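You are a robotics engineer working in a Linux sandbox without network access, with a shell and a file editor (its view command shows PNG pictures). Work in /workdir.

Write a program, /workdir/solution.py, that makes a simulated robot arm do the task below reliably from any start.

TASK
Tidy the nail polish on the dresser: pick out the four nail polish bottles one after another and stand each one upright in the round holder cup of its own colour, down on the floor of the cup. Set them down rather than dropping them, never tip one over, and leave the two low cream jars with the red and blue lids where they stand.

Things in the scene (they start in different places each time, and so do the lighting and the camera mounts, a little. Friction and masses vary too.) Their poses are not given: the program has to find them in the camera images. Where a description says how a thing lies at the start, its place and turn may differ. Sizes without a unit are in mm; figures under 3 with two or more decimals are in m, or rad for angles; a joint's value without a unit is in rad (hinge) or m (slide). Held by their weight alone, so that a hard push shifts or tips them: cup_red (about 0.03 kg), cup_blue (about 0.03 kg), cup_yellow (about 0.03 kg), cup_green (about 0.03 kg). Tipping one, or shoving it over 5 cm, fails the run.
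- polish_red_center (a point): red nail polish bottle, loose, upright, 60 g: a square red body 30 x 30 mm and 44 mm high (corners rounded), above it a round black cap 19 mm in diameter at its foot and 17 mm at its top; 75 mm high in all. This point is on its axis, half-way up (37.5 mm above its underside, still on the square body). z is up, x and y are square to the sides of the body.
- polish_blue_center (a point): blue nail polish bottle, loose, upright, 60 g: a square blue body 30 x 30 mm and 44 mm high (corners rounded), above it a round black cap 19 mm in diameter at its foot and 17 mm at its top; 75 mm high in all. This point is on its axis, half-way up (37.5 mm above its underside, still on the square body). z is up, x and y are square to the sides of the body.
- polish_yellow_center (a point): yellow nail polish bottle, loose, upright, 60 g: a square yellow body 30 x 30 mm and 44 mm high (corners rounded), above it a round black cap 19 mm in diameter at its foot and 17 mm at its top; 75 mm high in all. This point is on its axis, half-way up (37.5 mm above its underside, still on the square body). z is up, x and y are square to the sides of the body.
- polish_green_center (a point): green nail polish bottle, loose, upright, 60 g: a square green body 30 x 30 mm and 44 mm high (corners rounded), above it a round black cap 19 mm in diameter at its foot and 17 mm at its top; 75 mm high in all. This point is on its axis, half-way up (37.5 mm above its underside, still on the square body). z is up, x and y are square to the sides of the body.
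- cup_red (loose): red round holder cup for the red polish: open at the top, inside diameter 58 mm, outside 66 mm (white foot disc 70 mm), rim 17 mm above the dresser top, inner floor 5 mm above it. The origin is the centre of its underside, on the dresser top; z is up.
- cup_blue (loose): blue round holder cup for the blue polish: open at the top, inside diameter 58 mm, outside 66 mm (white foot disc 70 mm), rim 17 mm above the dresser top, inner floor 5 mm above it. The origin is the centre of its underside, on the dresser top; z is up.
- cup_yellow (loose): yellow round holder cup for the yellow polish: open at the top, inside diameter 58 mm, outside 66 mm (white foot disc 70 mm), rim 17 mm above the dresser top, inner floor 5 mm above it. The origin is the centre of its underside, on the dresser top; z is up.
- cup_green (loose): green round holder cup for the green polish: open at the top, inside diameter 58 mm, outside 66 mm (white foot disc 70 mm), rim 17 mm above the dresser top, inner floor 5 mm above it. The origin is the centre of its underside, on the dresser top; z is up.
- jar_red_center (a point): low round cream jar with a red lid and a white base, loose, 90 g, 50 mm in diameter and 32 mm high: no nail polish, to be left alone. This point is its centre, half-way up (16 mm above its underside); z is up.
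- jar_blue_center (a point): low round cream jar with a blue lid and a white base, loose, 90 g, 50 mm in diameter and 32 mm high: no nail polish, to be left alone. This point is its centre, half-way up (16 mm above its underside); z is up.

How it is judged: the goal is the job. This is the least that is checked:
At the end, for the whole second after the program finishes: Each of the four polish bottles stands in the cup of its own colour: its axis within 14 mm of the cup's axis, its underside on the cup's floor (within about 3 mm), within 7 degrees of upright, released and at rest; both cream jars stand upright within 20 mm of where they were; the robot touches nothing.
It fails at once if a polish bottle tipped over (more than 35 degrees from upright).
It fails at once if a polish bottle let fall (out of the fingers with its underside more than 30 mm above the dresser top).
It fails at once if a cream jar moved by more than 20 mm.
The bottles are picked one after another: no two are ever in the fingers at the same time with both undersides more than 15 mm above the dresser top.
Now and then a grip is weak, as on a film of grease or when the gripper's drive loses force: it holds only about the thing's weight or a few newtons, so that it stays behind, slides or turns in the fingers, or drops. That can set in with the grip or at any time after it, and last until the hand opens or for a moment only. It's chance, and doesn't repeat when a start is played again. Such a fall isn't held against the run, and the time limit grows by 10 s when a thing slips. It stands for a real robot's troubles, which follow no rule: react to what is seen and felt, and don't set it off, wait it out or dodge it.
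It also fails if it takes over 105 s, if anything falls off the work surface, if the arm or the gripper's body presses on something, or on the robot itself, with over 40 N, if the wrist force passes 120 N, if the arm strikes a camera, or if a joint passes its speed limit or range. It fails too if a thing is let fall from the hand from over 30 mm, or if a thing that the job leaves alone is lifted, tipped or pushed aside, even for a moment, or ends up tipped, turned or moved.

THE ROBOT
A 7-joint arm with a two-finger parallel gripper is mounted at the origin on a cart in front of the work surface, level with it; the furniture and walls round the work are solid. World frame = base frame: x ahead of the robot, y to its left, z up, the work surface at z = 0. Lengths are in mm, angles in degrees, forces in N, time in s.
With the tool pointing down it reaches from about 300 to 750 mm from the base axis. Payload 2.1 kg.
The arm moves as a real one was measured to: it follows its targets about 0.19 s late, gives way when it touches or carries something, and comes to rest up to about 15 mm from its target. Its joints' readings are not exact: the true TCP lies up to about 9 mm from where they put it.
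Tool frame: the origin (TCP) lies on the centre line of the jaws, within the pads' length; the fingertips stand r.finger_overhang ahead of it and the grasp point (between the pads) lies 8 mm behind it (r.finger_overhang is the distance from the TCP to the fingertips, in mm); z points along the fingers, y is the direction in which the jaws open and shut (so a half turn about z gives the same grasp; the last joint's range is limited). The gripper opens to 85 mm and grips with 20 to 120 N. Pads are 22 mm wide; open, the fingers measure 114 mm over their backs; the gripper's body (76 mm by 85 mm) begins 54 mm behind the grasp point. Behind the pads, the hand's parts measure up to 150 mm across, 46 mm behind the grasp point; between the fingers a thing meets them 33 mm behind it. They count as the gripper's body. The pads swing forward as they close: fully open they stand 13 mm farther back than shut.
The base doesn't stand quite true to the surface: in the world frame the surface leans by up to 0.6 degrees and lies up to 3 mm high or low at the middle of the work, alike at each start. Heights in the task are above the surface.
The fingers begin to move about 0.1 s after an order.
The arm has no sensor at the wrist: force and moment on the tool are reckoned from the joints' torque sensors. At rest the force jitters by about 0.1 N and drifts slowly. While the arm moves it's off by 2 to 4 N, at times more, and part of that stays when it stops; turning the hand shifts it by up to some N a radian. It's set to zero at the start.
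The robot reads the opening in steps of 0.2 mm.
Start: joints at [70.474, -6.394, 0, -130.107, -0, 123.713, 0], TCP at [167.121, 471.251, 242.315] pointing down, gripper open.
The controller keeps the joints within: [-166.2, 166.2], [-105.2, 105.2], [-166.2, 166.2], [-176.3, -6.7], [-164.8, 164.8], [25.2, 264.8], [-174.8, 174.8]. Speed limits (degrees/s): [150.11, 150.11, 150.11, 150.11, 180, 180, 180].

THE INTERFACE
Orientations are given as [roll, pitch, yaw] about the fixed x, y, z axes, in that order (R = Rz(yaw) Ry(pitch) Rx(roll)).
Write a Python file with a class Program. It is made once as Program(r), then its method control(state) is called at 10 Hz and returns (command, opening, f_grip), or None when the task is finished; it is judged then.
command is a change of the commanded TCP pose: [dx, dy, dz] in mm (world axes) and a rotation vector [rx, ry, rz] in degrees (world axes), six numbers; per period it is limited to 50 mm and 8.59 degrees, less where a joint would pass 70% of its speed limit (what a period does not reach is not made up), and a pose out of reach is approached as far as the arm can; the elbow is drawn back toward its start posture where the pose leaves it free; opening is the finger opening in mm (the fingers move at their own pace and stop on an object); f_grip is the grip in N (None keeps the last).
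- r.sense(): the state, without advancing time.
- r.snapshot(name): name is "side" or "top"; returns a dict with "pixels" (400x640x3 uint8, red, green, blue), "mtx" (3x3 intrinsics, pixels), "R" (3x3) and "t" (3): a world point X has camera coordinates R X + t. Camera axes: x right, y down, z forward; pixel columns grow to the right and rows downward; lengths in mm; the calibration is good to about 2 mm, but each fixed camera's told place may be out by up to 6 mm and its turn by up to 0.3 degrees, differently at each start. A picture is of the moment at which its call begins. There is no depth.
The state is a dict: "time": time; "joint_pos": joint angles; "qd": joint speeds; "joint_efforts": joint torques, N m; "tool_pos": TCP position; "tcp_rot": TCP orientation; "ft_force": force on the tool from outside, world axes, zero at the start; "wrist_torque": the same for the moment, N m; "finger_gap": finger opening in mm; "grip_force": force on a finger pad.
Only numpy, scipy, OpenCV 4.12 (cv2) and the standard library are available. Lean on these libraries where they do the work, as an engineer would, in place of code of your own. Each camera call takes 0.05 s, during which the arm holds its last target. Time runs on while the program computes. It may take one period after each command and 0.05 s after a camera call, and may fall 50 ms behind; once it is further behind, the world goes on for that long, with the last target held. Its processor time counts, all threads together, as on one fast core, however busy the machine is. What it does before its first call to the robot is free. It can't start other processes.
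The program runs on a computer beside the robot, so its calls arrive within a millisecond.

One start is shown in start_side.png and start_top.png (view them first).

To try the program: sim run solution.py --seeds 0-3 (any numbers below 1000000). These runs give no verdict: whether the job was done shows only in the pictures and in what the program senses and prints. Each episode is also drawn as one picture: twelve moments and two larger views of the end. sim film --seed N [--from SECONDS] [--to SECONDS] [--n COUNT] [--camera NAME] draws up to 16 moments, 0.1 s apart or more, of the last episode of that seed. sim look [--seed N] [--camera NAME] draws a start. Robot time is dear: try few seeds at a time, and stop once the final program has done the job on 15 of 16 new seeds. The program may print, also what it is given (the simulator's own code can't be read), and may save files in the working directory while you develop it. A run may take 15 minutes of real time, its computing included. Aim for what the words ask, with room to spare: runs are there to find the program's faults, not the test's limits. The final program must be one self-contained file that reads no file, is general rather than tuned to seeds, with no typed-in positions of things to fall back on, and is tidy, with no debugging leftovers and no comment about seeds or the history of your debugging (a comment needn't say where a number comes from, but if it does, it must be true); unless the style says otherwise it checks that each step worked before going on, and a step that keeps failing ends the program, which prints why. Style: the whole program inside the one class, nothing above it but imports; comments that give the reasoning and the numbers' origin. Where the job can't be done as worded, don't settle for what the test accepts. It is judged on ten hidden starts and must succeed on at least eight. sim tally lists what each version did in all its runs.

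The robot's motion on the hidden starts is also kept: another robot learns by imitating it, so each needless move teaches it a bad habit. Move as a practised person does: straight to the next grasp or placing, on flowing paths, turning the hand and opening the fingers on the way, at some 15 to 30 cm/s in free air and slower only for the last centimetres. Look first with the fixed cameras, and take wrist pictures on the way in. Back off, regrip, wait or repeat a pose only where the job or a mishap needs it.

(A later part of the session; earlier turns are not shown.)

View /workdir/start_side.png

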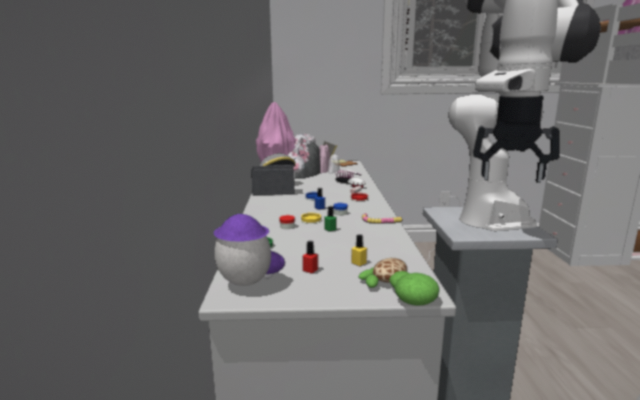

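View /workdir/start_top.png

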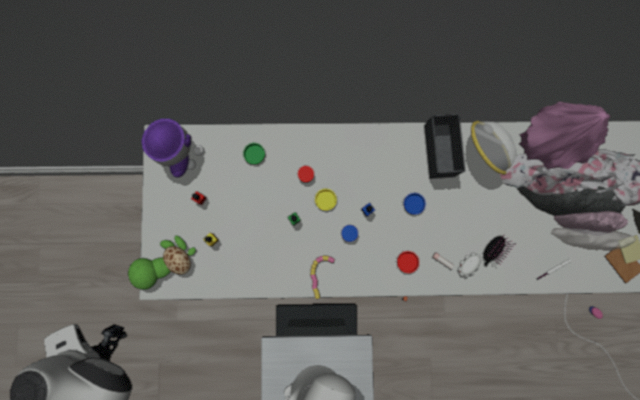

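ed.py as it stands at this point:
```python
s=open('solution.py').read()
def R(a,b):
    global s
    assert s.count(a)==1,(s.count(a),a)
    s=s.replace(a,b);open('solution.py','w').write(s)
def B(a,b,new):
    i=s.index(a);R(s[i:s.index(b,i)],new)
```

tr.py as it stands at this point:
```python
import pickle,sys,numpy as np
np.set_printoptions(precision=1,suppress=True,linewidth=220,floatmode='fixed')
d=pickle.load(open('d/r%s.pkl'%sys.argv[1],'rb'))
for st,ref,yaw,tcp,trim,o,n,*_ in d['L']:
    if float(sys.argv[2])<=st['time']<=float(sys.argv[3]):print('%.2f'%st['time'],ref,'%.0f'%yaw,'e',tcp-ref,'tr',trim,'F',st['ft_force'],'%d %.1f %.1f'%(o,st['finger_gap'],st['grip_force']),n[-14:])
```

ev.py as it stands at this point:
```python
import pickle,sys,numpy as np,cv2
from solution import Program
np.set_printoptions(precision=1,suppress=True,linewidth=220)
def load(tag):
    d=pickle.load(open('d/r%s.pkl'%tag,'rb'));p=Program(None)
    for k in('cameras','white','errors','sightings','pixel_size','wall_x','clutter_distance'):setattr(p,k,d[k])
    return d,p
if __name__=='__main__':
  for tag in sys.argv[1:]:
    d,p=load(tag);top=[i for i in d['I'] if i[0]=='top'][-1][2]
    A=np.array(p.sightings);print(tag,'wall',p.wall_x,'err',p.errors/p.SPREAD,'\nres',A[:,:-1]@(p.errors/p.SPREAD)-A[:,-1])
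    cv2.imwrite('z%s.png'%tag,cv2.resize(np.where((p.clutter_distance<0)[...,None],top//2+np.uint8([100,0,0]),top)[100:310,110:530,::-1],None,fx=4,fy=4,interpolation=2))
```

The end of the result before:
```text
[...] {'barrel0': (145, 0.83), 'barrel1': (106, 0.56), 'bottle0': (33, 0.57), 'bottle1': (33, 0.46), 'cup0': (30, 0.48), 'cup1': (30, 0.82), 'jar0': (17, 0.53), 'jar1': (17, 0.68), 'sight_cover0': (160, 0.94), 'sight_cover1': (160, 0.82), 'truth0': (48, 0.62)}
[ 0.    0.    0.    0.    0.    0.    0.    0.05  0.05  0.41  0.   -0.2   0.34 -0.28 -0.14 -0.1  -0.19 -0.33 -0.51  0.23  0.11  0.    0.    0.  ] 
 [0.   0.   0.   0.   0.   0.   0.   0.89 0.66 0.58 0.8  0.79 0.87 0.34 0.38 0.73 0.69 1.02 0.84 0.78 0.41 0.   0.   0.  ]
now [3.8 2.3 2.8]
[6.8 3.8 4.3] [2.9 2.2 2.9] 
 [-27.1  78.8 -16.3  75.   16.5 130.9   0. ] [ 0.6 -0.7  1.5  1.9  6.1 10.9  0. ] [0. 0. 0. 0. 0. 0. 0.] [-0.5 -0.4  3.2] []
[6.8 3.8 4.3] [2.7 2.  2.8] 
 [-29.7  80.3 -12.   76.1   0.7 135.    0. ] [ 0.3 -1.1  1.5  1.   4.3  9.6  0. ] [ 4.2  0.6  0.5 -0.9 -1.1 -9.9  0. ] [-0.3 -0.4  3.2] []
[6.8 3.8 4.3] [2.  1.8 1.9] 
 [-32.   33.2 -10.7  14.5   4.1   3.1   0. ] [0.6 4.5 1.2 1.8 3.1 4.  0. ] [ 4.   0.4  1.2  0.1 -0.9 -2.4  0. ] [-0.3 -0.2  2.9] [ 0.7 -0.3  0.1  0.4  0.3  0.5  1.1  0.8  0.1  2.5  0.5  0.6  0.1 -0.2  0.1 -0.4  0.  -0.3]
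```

```bash
cd /workdir; python3 - <<'E'
from ed import *
R("[88.0, 74.5, 0.0]","[88.0, 76.0, 0.7]")
R("[0.0, -0.09, 0.45, -0.08, 0.4, -0.16, 0.0]","[-0.03, -0.11, 0.49, -0.08, 0.62, -0.27, 0.0]")
R("[-0.025, 0.06, -0.005, 0.052, 0.0, 0.088, 0.0]","[-0.027, 0.075, -0.013, 0.07, 0.012, 0.12, 0.0]")
R("[0.0, 0.0019, 0.001, 0.0048, 0.008, 0.0095, 0.0]","[0.0005, 0.0, 0.0014, 0.0026, 0.0065, 0.0105, 0.0]")
B("    def choose_yaws","    def arch(",'''    def order(self, colours):
        """The order of bottles that has the least travel with an empty hand."""
        ends = {c: (self.spot(self.bottles[c]), self.spot(self.cups[c])) for c in colours}

        def travel(order):
            starts = [self.reference] + [ends[c][1] for c in order]
            return sum(np.hypot(*(ends[c][0] - start)[:2]) for c, start in zip(order, starts))

        return min(itertools.permutations(colours),
                   key=lambda order: (not self.at_hand(ends[order[0]][0]), travel(order)))

    def at_hand(self, point):
        """Whether the open fingers are already round a bottle that stands at this point."""
        return np.hypot(*(point - self.reference)[:2]) < 10

    def awkwardness(self, foot, yaws, neighbours):
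        """What each hand yaw costs at a place, counted in degrees of needless turning."""
        tcp = np.tile(foot + self.GRASP_HEIGHT * self.UP, (len(yaws), 1))
        fingers = foot + 50 * self.heading(np.array([yaws - 90.0, yaws + 90.0]))
        nearest = np.linalg.norm(fingers[..., None, :] - neighbours, axis=-1).min(axis=(0, 2))
        last_joint = np.degrees(np.arctan2(foot[1], foot[0])) - yaws
        return (8 * self.crowding(tcp, yaws) + 8 * (48 - nearest).clip(0)
                + 100 * (np.abs(last_joint) - 155).clip(0))

    def choose_yaws(self, order):
        """Hand yaws for picking and placing the first bottle, for the least turning in all.

        A pick must be square to the body; a round cup takes any yaw. Each stop keeps the
        cheapest way to reach each of its yaws.
        """
        standing = {c: self.spot(bottle) for c, bottle in self.bottles.items()}
        jars = [self.spot(jar) for jar in self.jars.values()]
        costs, ways = np.zeros(1), np.array([[self.yaw]])
        for colour in order:
            source, target = standing.pop(colour), self.spot(self.cups[colour])
            neighbours = np.array([*standing.values(), *jars])
            any_yaw = self.bottles[colour]["yaw"] + np.arange(-270.0, 271.0, 15.0)
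            square = any_yaw[::6]
            if self.at_hand(source):
                square = square[[np.abs(square - self.yaw).argmin()]]
            for foot, yaws, weight in ((source, square, 1.0), (target, any_yaw, 1.2)):
                totals = costs + weight * np.abs(yaws[:, None] - ways[:, -1])
                costs = totals.min(1) + self.awkwardness(foot, yaws, neighbours)
                ways = np.column_stack([ways[totals.argmin(1)], yaws])
            standing[colour] = target
        return ways[costs.argmin(), 1:3]

''')
B("        if np.hypot(*(goal - self.reference)[:2]) < 8","        floor = self.surface(goal)","        if self.at_hand(goal):\n            return np.linspace(self.reference, goal, 20)\n")
R("level = floor + self.GRASP_HEIGHT\n","level = floor + self.GRASP_HEIGHT + self.sag\n")
R("underside = points[:, 2] - self.GRASP_HEIGHT","underside = points[:, 2] - self.GRASP_HEIGHT - self.sag")
R("        self.opening = self.OPENING\n        self.steps","        self.opening = self.OPENING\n        self.sag = 0.0  # how much lower than it was gripped the bottle may hang\n        self.steps")
B("            # A failing grip:","            if pictures and",'''            if carried and self.must_stop(carried):
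                return self.SLIPPED
''')
R("    def grasp(self",'''    def empty(self):
        return self.state["finger_gap"] < self.EMPTY_GAP

    def off_body(self):
        """Whether the pads have closed past the body: the bottle has slid to its cap, or out."""
        return self.state["finger_gap"] < self.BODY_WIDTH - 3

    def must_stop(self, bottle):
        """A bottle that slides stops the carry at once; a fading grip, where it can stand."""
        if self.empty() or (self.off_body() and not self.sag):
            return True
        return not self.holding() and self.free_spot(self.reference, bottle)

    def grasp(self''')
R("    TRIES = 5\n",'    TRIES = 5\n    SLIPPED = "the grip gave way"\n')
R("< 3 and abs(miss[2]) < 8:","< 3 and -8 < miss[2] < 2:")
R("so the hand also stops 3 mm below the height.","so the hand also stops just below the height.")
R('''            if self.state["ft_force"][2] - free > (2.5 if above < 4 else 5) or above < -3:
''','''            touches = self.state["ft_force"][2] - free > (2.5 if above < 4 else 5)
            if touches or above < (-4 if self.holding() else -1):
''')
R("18, 80)","18, 70)")
R('''    def transfer(self, colour):
        """One try at standing a bottle in its cup. Returns None, or what went wrong."""
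''','''    def transfer(self, colour, pick_yaw, place_yaw):
        """One try at standing a bottle in its cup. Returns None, or what went wrong."""
''')
R("        pick_yaw, place_yaw = self.choose_yaws(colour)\n","        self.sag = 0.0\n")
B("        if not trouble:\n            # The rim","    def inspect(",'''        if not trouble or (trouble == self.SLIPPED
                           and np.hypot(*(in_cup() - self.reference)[:2]) < 3):
            # The rim would stop the bottle 12 mm early; one that has slid down lands early too.
            early = yield from self.set_down(in_cup()[2])
            if self.empty():
                trouble = self.SLIPPED
            elif early > 7 and self.holding():
                trouble = "the bottle touched down too high"
            else:
                yield from self.release()
                self.note(bottle, self.spot(cup), self.CUP_FLOOR)
                if early > 7:
                    return self.SLIPPED  # only a fresh grip can tell that it is on the floor
                self.placed.add(colour)
                return None

        # Stand the bottle on the dresser, so that it can be gripped afresh. The pads overlap the
        # body by 18 mm, which is as far as it can have slid without their closing.
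        if not self.empty() and not self.free_spot(self.reference, bottle):
            self.sag = 35.0 if self.off_body() else 18.0
            aside = self.nearest_free_spot(bottle) + self.sag * self.UP
            yield from self.approach(lambda: over(aside, self.yaw), self.yaw, 17, 7, bottle)
        yield from self.set_down(over(self.surface(self.reference), self.yaw)[2])
        lost = self.empty()
        self.note(bottle, self.tool()[:3, 3] - over(np.zeros(3), self.yaw), 0.0)
        yield from self.release()
        if lost or self.sag or trouble != self.SLIPPED:
            yield from self.inspect([colour])
        return trouble

''')
R("while self.reference[2] > height - 15:","while self.reference[2] > height - 15 and not self.empty():")
R("max(310, radius - 190)","max(330, radius - 190)");R("self.CLEAR_HEIGHT + 10)","self.CLEAR_HEIGHT + 35)")
B("        mishaps = dict","            if trouble:\n                print",'''        tries = dict.fromkeys(self.HUES, 0)
        while len(self.confirmed) < len(self.HUES):
            left = [colour for colour in self.HUES if colour not in self.placed]
            if not left:
                yield from self.inspect(list(self.HUES))
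                continue
            order = self.order(left)
            colour = order[0]
            tries[colour] += 1
            if tries[colour] > self.TRIES:
                raise self.Failure(f"{self.TRIES} tries did not get the {colour} bottle in its cup")
            trouble = yield from self.transfer(colour, *self.choose_yaws(order))
''')
E
cat solution.py wrap.txt > inj.py; cat >> inj.py <<'E'
Logged=Program
class Program(Logged):
    # 1st pick: bottle left behind; 2nd: held by the cap; 3rd: aimed onto the rim
    n=0;mode=None
    def transfer(s,c,*a):
        seen=s.__dict__.setdefault('seen',[]);s.mode=None
        if c not in seen: seen.append(c);s.mode=len(seen)
        s.carry=0
        if s.mode==2:s.GRASP_HEIGHT=62.
        if s.mode==3:s.cups[c]=dict(s.cups[c],pixel=s.cups[c]['pixel']+[6,0])
        return (yield from Logged.transfer(s,c,*a))
    def approach(s,goal,yaw,gate,tolerance,carried=None):
        if carried and not s.carry:s.carry=1
        return (yield from Logged.approach(s,goal,yaw,gate,tolerance,carried))
    def release(s):
        s.mode=None;s.GRASP_HEIGHT=36.
        yield from Logged.release(s)
    def control(s,st):
        st=dict(st)
        if s.mode and s.carry:s.carry+=1
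        if s.mode==1 and s.carry:st['finger_gap'],st['grip_force']=(29,40) if s.carry<3 else (0,0)
        if s.mode==2 and s.carry<10 and st['finger_gap']<25:st['finger_gap']=29
        o=Logged.control(s,st)
        if o and s.mode==1 and s.carry:o=(o[0],58,40)
        return o
E
sim run inj.py --seeds 12-13
```

```text
seed 12: ran (45.81 s, 0.26 s of it while the program computed)
  peaks (forces smoothed over 0.04 s; joint_speed as a share of its limit): {'wrist_N': 17.75, 'joint_speed': 0.47}
  printed:
    6.1 s, green bottle: the grip gave way
    10.9 s, red bottle: the grip gave way
    23.9 s, blue bottle: the bottle touched down too high
    early [-0.6, 1.3, 0.4, 10.8, 15.0, -4.6, -1.5, -0.4] off [[2.0, 1.0], [-6.0, -6.0], [2.0, 3.0], [1.0, 1.0]]
    All four bottles stand in their cups.
    log 4175
seed 13: ran (51.8 s, 0.4 s of it while the program computed)
  peaks (forces smoothed over 0.04 s; joint_speed as a share of its limit): {'wrist_N': 16.62, 'joint_speed': 0.34}
  printed:
    6.6 s, blue bottle: the grip gave way
    17.0 s, green bottle: the grip gave way
    29.8 s, yellow bottle: the bottle touched down too high
    34.9 s, yellow bottle: no firm grip
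    40.1 s, yellow bottle: no firm grip
    45.2 s, yellow bottle: no firm grip
    50.4 s, yellow bottle: no firm grip
    Stopped: 5 tries did not get the yellow bottle in its cup
    log 4743
seed 12 drawn, picture: /workdir/pics/film_30_12.png
seed 13 drawn, picture: /workdir/pics/film_30_13.png
2 run
```

```bash
cd /workdir; python3 tr.py 4743 25.5 35.2; cat > v5.py <<'E'
from ev import *
d,p=load(sys.argv[1]);cup=d['T0'][int(sys.argv[2])];R=[]
for n in('top','side'):
    c=p.project(n,p.spot(cup)+20*p.UP);I=[i for i in d['I'] if i[0]==n and i[1]['time']>float(sys.argv[3])][:6]
    R.append(np.hstack([cv2.putText(cv2.resize(cv2.getRectSubPix(i[2][...,::-1].copy(),(80,80),tuple(c)),None,fx=4,fy=4,interpolation=2),'%.1f'%i[1]['time'],(5,20),0,.6,(0,0,255)) for i in I]))
cv2.imwrite('z.png',np.vstack(R))
E
python3 v5.py 4743 5 25
```

View /workdir/z.png

View /workdir/pics/film_30_13.png

```text
25.59 [594.8  55.6  53.0] 94 e [-1.6 -1.1 15.8] tr [-2.2 -2.6  7.2] F [ 1.7 -0.6  0.2] 0 29.2 40.1 roach/approach
25.69 [594.8  55.6  48.5] 94 e [-1.7 -0.9 18.0] tr [-1.8 -2.4  6.8] F [ 1.7 -0.3  0.2] 0 29.2 40.1 roach/approach
25.79 [594.8  55.6  44.0] 94 e [-1.6 -0.7 18.8] tr [-1.4 -2.3  6.2] F [ 1.0 -0.3  0.6] 0 29.2 40.1 roach/approach
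25.89 [594.8  55.6  41.9] 94 e [-1.5 -0.5 15.9] tr [-1.0 -2.2  5.7] F [1.8 0.8 0.0] 0 29.2 40.1 roach/approach
25.99 [594.8  55.6  40.1] 94 e [-1.2 -0.1 13.3] tr [-0.7 -2.2  5.7] F [0.4 0.1 9.8] 0 29.2 41.0 _down/set_down
26.09 [594.8  55.6  38.3] 94 e [-0.3  0.1 15.3] tr [-0.7 -2.2  5.7] F [-0.8  0.6  6.0] 0 29.2 40.8 _down/set_down
26.19 [594.8  55.6  36.5] 94 e [-0.2  0.1 17.1] tr [-0.6 -2.2  5.7] F [-0.4  0.7  4.7] 0 29.2 40.7 _down/set_down
26.29 [594.8  55.6  34.7] 94 e [-0.1  0.1 18.9] tr [-0.6 -2.3  5.7] F [-0.7  0.7  6.0] 0 29.2 40.8 _down/set_down
26.39 [594.8  55.6  32.9] 94 e [-0.2  0.1 20.7] tr [-0.5 -2.3  5.7] F [-1.1  0.8  7.1] 0 29.2 40.9 _down/set_down
26.49 [594.8  55.6  31.1] 94 e [-0.2  0.2 22.4] tr [-0.5 -2.3  5.7] F [-1.3  1.1  8.4] 0 29.2 41.1 _down/set_down
26.59 [594.8  55.6  29.3] 94 e [ 0.2  0.1 24.2] tr [-0.6 -2.4  5.7] F [-1.3  0.6  8.9] 0 29.2 41.2 _down/set_down
26.69 [594.8  55.6  27.5] 94 e [ 0.6  0.1 25.9] tr [-0.7 -2.4  5.7] F [-2.0  0.7 10.1] 0 29.2 41.3 _down/set_down
26.79 [594.8  55.6  25.7] 94 e [ 0.8  0.0 27.7] tr [-0.9 -2.4  5.7] F [-2.7  0.6 11.3] 0 29.2 41.4 _down/set_down
26.89 [594.8  55.6  28.4] 94 e [ 1.1  0.0 25.0] tr [-1.2 -2.4  3.8] F [-2.5  1.0 12.1] 0 29.2 41.5 roach/approach
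26.99 [594.8  55.6  36.1] 94 e [ 1.2  0.0 17.2] tr [-1.4 -2.4  1.8] F [-2.6  1.2 13.6] 0 29.2 41.6 roach/approach
27.09 [594.8  55.6  49.1] 94 e [1.0 0.1 4.1] tr [-1.7 -2.4 -0.1] F [-2.2  1.0 15.7] 0 29.2 41.9 roach/approach
27.19 [594.8  55.6  65.0] 94 e [  0.9  -0.0 -11.6] tr [-1.9 -2.4 -2.0] F [1.1 1.2 9.3] 0 29.2 41.1 roach/approach
27.29 [594.8  55.7  76.4] 94 e [  0.4  -0.4 -22.6] tr [-2.0 -2.3 -3.9] F [1.9 0.6 2.3] 0 29.2 40.3 roach/approach
27.39 [594.0  54.6  47.5] 94 e [0.0 0.0 7.0] tr [-1.8 -2.1 -3.9] F [ 1.2  0.5 -1.1] 0 29.2 40.0 _down/set_down
27.49 [594.0  54.6  43.2] 94 e [ 0.4 -0.7 14.3] tr [-1.8 -1.7 -3.9] F [ 0.9  0.6 -0.2] 0 29.2 40.0 _down/set_down
27.59 [594.0  54.6  40.7] 94 e [ 0.0 -1.4 15.8] tr [-1.6 -1.2 -3.9] F [1.1 0.4 1.3] 0 29.2 40.0 _down/set_down
27.69 [594.0  54.6  53.6] 94 e [-0.1 -1.4  0.0] tr [-1.6 -1.2 -3.9] F [-0.0 -0.3  8.8] 58 29.2 40.9 elease/release
27.79 [594.0  54.6  53.6] 94 e [ 0.0 -1.4 -0.1] tr [-1.6 -1.2 -3.9] F [-1.5 -0.2 12.9] 58 29.2 41.4 elease/release
27.89 [594.0  54.6  56.2] 94 e [-0.9 -1.5 -4.6] tr [-1.4 -0.8 -5.8] F [1.1 0.0 0.4] 58 42.4 0.0 spect/withdraw
27.99 [594.0  54.6  64.0] 94 e [ -1.8  -1.8 -14.3] tr [-1.0 -0.4 -5.8] F [ 1.1 -0.2  1.1] 58 56.9 0.0 spect/withdraw
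28.09 [594.0  54.6  77.0] 94 e [ -2.6  -1.8 -28.1] tr [-0.4  0.0 -4.8] F [1.4 0.3 1.2] 58 58.0 0.0 spect/withdraw
28.19 [593.1  54.5  95.2] 94 e [ -1.4  -1.0 -45.5] tr [ 0.2  0.3 -4.0] F [-0.2 -0.4  0.4] 58 58.0 0.0 spect/withdraw
28.29 [588.3  54.1 114.5] 94 e [  4.7   0.2 -58.4] tr [ 0.5  0.4 -3.6] F [ 1.0 -0.7 -2.0] 58 58.0 0.0 spect/withdraw
28.39 [579.7  53.3 129.0] 94 e [ 13.5   1.2 -58.5] tr [ 0.7  0.4 -3.6] F [ 0.0 -0.7 -2.1] 58 58.0 0.0 spect/withdraw
28.49 [567.6  52.2 139.7] 94 e [ 25.2   2.1 -48.1] tr [ 0.9  0.5 -3.6] F [1.8 0.4 0.3] 58 58.0 0.0 spect/withdraw
28.59 [551.1  50.7 146.7] 94 e [ 38.5   3.2 -33.7] tr [ 0.7  0.6 -3.6] F [ 2.6 -1.0  1.4] 58 58.0 0.0 spect/withdraw
28.69 [529.2  48.6 149.9] 94 e [ 53.3   4.6 -20.1] tr [ 0.1  0.6 -4.1] F [ 2.2 -0.3  0.7] 58 58.0 0.0 spect/withdraw
28.79 [502.7  46.2 150.0] 94 e [68.6  6.2 -9.9] tr [-0.2  0.6 -4.6] F [ 2.9 -0.5  0.6] 58 58.0 0.0 spect/withdraw
28.89 [475.8  43.7 150.0] 94 e [77.3  7.2 -6.3] tr [-0.0  0.5 -4.0] F [ 2.6 -0.3  0.8] 58 58.0 0.0 spect/withdraw
28.99 [451.3  41.5 150.0] 94 e [76.3  7.1 -7.1] tr [ 0.1  0.4 -2.4] F [ 2.0 -0.2  0.8] 58 58.0 0.0 spect/withdraw
29.09 [432.0  39.7 150.0] 94 e [68.1  6.0 -8.3] tr [ 0.1  0.3 -0.5] F [ 2.2 -0.5  0.4] 58 58.0 0.0 spect/withdraw
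29.19 [417.9  38.4 150.0] 94 e [55.9  4.2 -7.4] tr [0.1 0.4 1.3] F [1.7 0.5 0.3] 58 58.0 0.0 spect/withdraw
29.29 [409.3  37.6 150.0] 94 e [41.5  2.0 -4.6] tr [0.1 0.6 2.3] F [ 1.0 -1.2 -1.8] 58 58.0 0.0 spect/withdraw
29.39 [405.7  37.3 150.0] 94 e [26.4  0.1 -1.3] tr [0.1 1.0 2.6] F [ 1.8 -0.5  0.4] 58 58.0 0.0 spect/withdraw
29.49 [404.8  37.2 150.0] 94 e [13.9 -1.0  1.0] tr [0.1 1.3 2.3] F [ 1.4 -0.2  0.8] 58 58.0 0.0 spect/withdraw
29.59 [404.8  37.2 150.0] 94 e [ 5.4 -1.3  1.6] tr [0.0 1.6 1.8] F [ 1.4 -0.5 -0.5] 58 58.0 0.0 spect/withdraw
29.69 [404.8  37.2 150.0] 94 e [ 0.9 -1.1  0.7] tr [0.0 1.8 1.6] F [ 1.8 -0.7  0.5] 58 58.0 0.0 spect/withdraw
29.79 [407.3  38.2 150.0] 94 e [-3.0 -1.6 -0.6] tr [0.1 1.9 1.8] F [1.3 0.1 0.3] 58 58.0 0.0 roach/approach
29.94 [414.6  41.0 150.0] 94 e [-10.3  -4.2  -1.3] tr [0.2 2.0 2.1] F [ 1.5 -0.4  0.4] 58 58.0 0.0 roach/approach
30.04 [426.7  45.7 150.0] 94 e [-21.5  -8.6  -0.9] tr [0.2 2.0 2.3] F [ 1.5 -0.9  0.2] 58 58.0 0.0 roach/approach
30.14 [443.7  52.2 150.0] 94 e [-35.5 -13.9   0.7] tr [0.2 2.1 2.2] F [-0.0 -0.6 -0.7] 58 58.0 0.0 roach/approach
30.24 [465.5  60.7 150.0] 94 e [-49.7 -19.6   3.6] tr [0.1 2.2 1.3] F [-0.2 -1.3  0.8] 58 58.0 0.0 roach/approach
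30.34 [490.6  70.4 150.0] 94 e [-61.4 -24.9   6.4] tr [ 0.0  2.5 -0.2] F [-0.3 -0.0  0.7] 58 58.0 0.0 roach/approach
30.44 [515.7  80.1 150.0] 94 e [-67.6 -28.7   7.8] tr [-0.2  3.1 -2.1] F [-0.3 -0.3 -0.4] 58 58.0 0.0 roach/approach
30.54 [538.3  88.8 150.0] 94 e [-66.6 -29.6   7.3] tr [-0.6  4.0 -3.8] F [ 0.4 -1.6 -0.4] 58 58.0 0.0 roach/approach
30.64 [556.1  95.7 149.3] 94 e [-58.5 -26.3   5.1] tr [-0.9  4.9 -4.8] F [ 0.7 -0.5  0.6] 58 58.0 0.0 roach/approach
30.74 [569.6 100.9 144.7] 94 e [-48.2 -20.0   4.8] tr [-1.1  5.4 -4.6] F [ 1.1 -0.5  0.8] 58 58.0 0.0 roach/approach
30.84 [580.0 104.9 135.8] 94 e [-38.6 -13.1   8.5] tr [-1.0  5.2 -3.2] F [ 0.9  0.5 -0.6] 58 58.0 0.0 roach/approach
30.94 [587.8 108.0 121.9] 94 e [-29.1  -7.1  18.1] tr [-0.4  4.6 -1.3] F [ 1.0 -0.2 -0.1] 58 58.0 0.0 roach/approach
31.09 [592.8 109.9 102.0] 94 e [-12.7  -0.8  30.5] tr [-0.3  3.8 -0.5] F [2.3 0.5 0.9] 58 58.0 0.0 roach/approach
31.19 [594.2 110.3  83.3] 94 e [-5.3  0.7 41.3] tr [-0.9  3.0 -0.2] F [ 2.1 -0.8  1.1] 58 58.0 0.0 roach/approach
31.34 [594.3 110.3  69.5] 94 e [-1.1  1.8 34.4] tr [-1.0  2.4 -0.3] F [ 1.3 -0.9  1.6] 58 58.0 0.0 roach/approach
31.44 [594.3 110.3  60.6] 94 e [-1.3  2.0 27.2] tr [-0.7  1.9 -0.3] F [ 0.8 -1.0  0.3] 58 58.0 0.0 roach/approach
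31.54 [594.3 110.3  52.6] 94 e [-2.2  2.1 19.5] tr [-0.1  1.5  0.5] F [ 1.2 -0.3 -0.4] 58 58.0 0.0 roach/approach
31.64 [594.3 110.3  44.6] 94 e [-2.5  2.3 14.9] tr [0.6 0.9 1.3] F [ 2.0 -1.3  0.8] 58 58.0 0.0 roach/approach
31.74 [594.3 110.3  40.2] 94 e [-2.3  2.3 11.0] tr [1.1 0.3 2.3] F [1.9 0.1 0.3] 58 58.0 0.0 roach/approach
31.84 [594.3 110.3  39.4] 94 e [-1.5  2.0  6.9] tr [ 1.5 -0.2  2.7] F [1.1 0.1 1.5] 58 58.0 0.0 roach/approach
31.94 [594.3 110.3  39.4] 94 e [-0.6  1.5  4.1] tr [ 1.7 -0.5  2.7] F [ 1.0 -0.4  1.4] 0 58.0 0.0 transfer/grasp
32.04 [594.3 110.3  39.4] 94 e [0.2 1.1 3.1] tr [ 1.6 -0.8  2.5] F [ 1.5 -0.8  0.9] 0 58.0 0.0 transfer/grasp
32.19 [594.3 110.3  39.4] 94 e [0.7 0.8 2.6] tr [ 1.6 -0.8  2.5] F [ 1.5 -0.6  1.2] 0 37.3 0.0 transfer/grasp
32.34 [594.3 110.3  39.4] 94 e [1.0 0.7 2.4] tr [ 1.6 -0.8  2.5] F [ 0.9 -0.4  4.5] 0 26.7 39.0 transfer/grasp
32.44 [594.3 110.3  39.4] 94 e [1.1 0.7 2.5] tr [ 1.6 -0.8  2.5] F [ 1.0 -0.5  4.3] 0 26.7 39.0 transfer/grasp
32.54 [594.3 110.3  39.4] 94 e [1.1 0.7 2.5] tr [ 1.6 -0.8  2.5] F [ 1.0 -0.4  4.3] 0 26.7 39.0 transfer/grasp
32.64 [594.3 110.3  39.4] 94 e [1.1 0.7 2.5] tr [ 1.6 -0.8  2.5] F [ 1.1 -0.5  4.3] 0 26.7 39.0 transfer/grasp
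32.74 [594.3 110.3  39.4] 94 e [1.1 0.7 2.5] tr [ 1.6 -0.8  2.5] F [ 1.0 -0.4  4.4] 0 26.7 39.0 transfer/grasp
32.84 [594.3 110.3  41.8] 94 e [1.1 0.7 0.0] tr [ 1.6 -0.8  2.5] F [ 1.1 -0.4  4.3] 58 26.7 39.0 elease/release
32.94 [594.3 110.3  41.8] 94 e [ 1.1  0.7 -0.0] tr [ 1.6 -0.8  2.5] F [ 1.1 -0.5  4.5] 58 26.7 39.0 elease/release
33.04 [594.3 110.3  44.5] 94 e [ 1.0  0.7 -2.8] tr [ 1.4 -1.0  2.1] F [ 1.9 -0.1  1.3] 58 40.0 0.0 spect/withdraw
33.14 [594.3 110.3  52.2] 94 e [  1.0   0.9 -10.5] tr [ 1.2 -1.2  2.1] F [2.1 0.2 1.4] 58 54.9 0.0 spect/withdraw
33.24 [594.3 110.3  65.2] 94 e [  0.6   0.8 -23.7] tr [ 1.0 -1.4  2.1] F [ 2.4 -0.1  1.1] 58 58.0 0.0 spect/withdraw
33.34 [594.2 110.3  83.5] 94 e [  0.0   0.6 -40.0] tr [ 1.0 -1.5  2.1] F [ 1.7 -0.3 -0.6] 58 58.0 0.0 spect/withdraw
33.44 [591.6 109.8 104.9] 94 e [  4.2   1.2 -53.4] tr [ 0.7 -1.7  2.1] F [ 0.0 -0.2 -1.6] 58 58.0 0.0 spect/withdraw
33.54 [585.0 108.6 122.0] 94 e [ 12.4   2.7 -55.5] tr [-0.1 -1.9  2.1] F [ 0.7 -0.9 -1.5] 58 58.0 0.0 spect/withdraw
33.64 [574.9 106.7 134.6] 94 e [ 21.8   4.4 -47.3] tr [-0.8 -2.1  2.1] F [ 1.1 -0.5 -1.2] 58 58.0 0.0 spect/withdraw
33.74 [561.0 104.1 143.5] 94 e [ 32.0   6.2 -33.8] tr [-1.4 -2.3  1.9] F [2.6 0.0 0.7] 58 58.0 0.0 spect/withdraw
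33.84 [542.3 100.7 148.8] 94 e [ 42.9   8.1 -20.5] tr [-2.1 -2.5  1.5] F [ 2.3 -0.6  0.6] 58 58.0 0.0 spect/withdraw
33.94 [518.0  96.2 150.0] 94 e [56.2 10.4 -8.9] tr [-2.8 -2.6  0.7] F [1.6 0.9 0.3] 58 58.0 0.0 spect/withdraw
34.04 [491.5  91.2 150.0] 94 e [68.7 12.5 -2.2] tr [-3.2 -2.7 -0.1] F [2.6 0.4 0.5] 58 58.0 0.0 spect/withdraw
34.14 [465.4  86.4 150.0] 94 e [73.5 13.0 -1.3] tr [-3.2 -2.6 -0.0] F [2.2 0.7 1.7] 58 58.0 0.0 spect/withdraw
34.24 [443.7  82.4 150.0] 94 e [68.5 11.7 -3.3] tr [-3.2 -2.5  0.8] F [ 1.8 -0.1  0.5] 58 58.0 0.0 spect/withdraw
34.34 [427.0  79.3 150.0] 94 e [58.3  9.5 -4.8] tr [-3.2 -2.3  1.9] F [ 1.0  1.0 -0.6] 58 58.0 0.0 spect/withdraw
34.44 [415.6  77.1 150.0] 94 e [44.9  6.7 -4.3] tr [-3.2 -2.1  2.9] F [ 0.5  0.1 -0.7] 58 58.0 0.0 spect/withdraw
34.54 [410.2  76.1 150.0] 94 e [29.4  3.6 -2.4] tr [-3.3 -1.8  3.4] F [0.8 0.1 0.3] 58 58.0 0.0 spect/withdraw
34.64 [407.5  75.6 150.0] 94 e [16.3  1.0 -0.1] tr [-3.3 -1.5  3.4] F [ 0.6  0.3 -0.3] 58 58.0 0.0 spect/withdraw
34.74 [407.5  75.6 150.0] 94 e [ 5.8 -1.0  1.5] tr [-3.4 -1.2  3.0] F [0.6 0.2 0.6] 58 58.0 0.0 spect/withdraw
34.84 [407.5  75.6 150.0] 94 e [-0.4 -2.0  1.6] tr [-3.2 -0.8  2.6] F [ 1.8  0.2 -0.1] 58 58.0 0.0 spect/withdraw
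34.94 [410.1  76.1 150.0] 94 e [-5.7 -2.8  0.9] tr [-2.6 -0.3  2.4] F [1.7 0.1 0.4] 58 58.0 0.0 roach/approach
35.09 [417.7  77.6 150.0] 94 e [-13.7  -4.0  -0.2] tr [-1.8  0.1  2.4] F [ 1.6  0.4 -0.9] 58 58.0 0.0 roach/approach
35.19 [430.5  80.0 150.0] 94 e [-25.3  -6.1   0.3] tr [-1.2  0.5  2.3] F [ 1.4 -0.4 -0.7] 58 58.0 0.0 roach/approach
```

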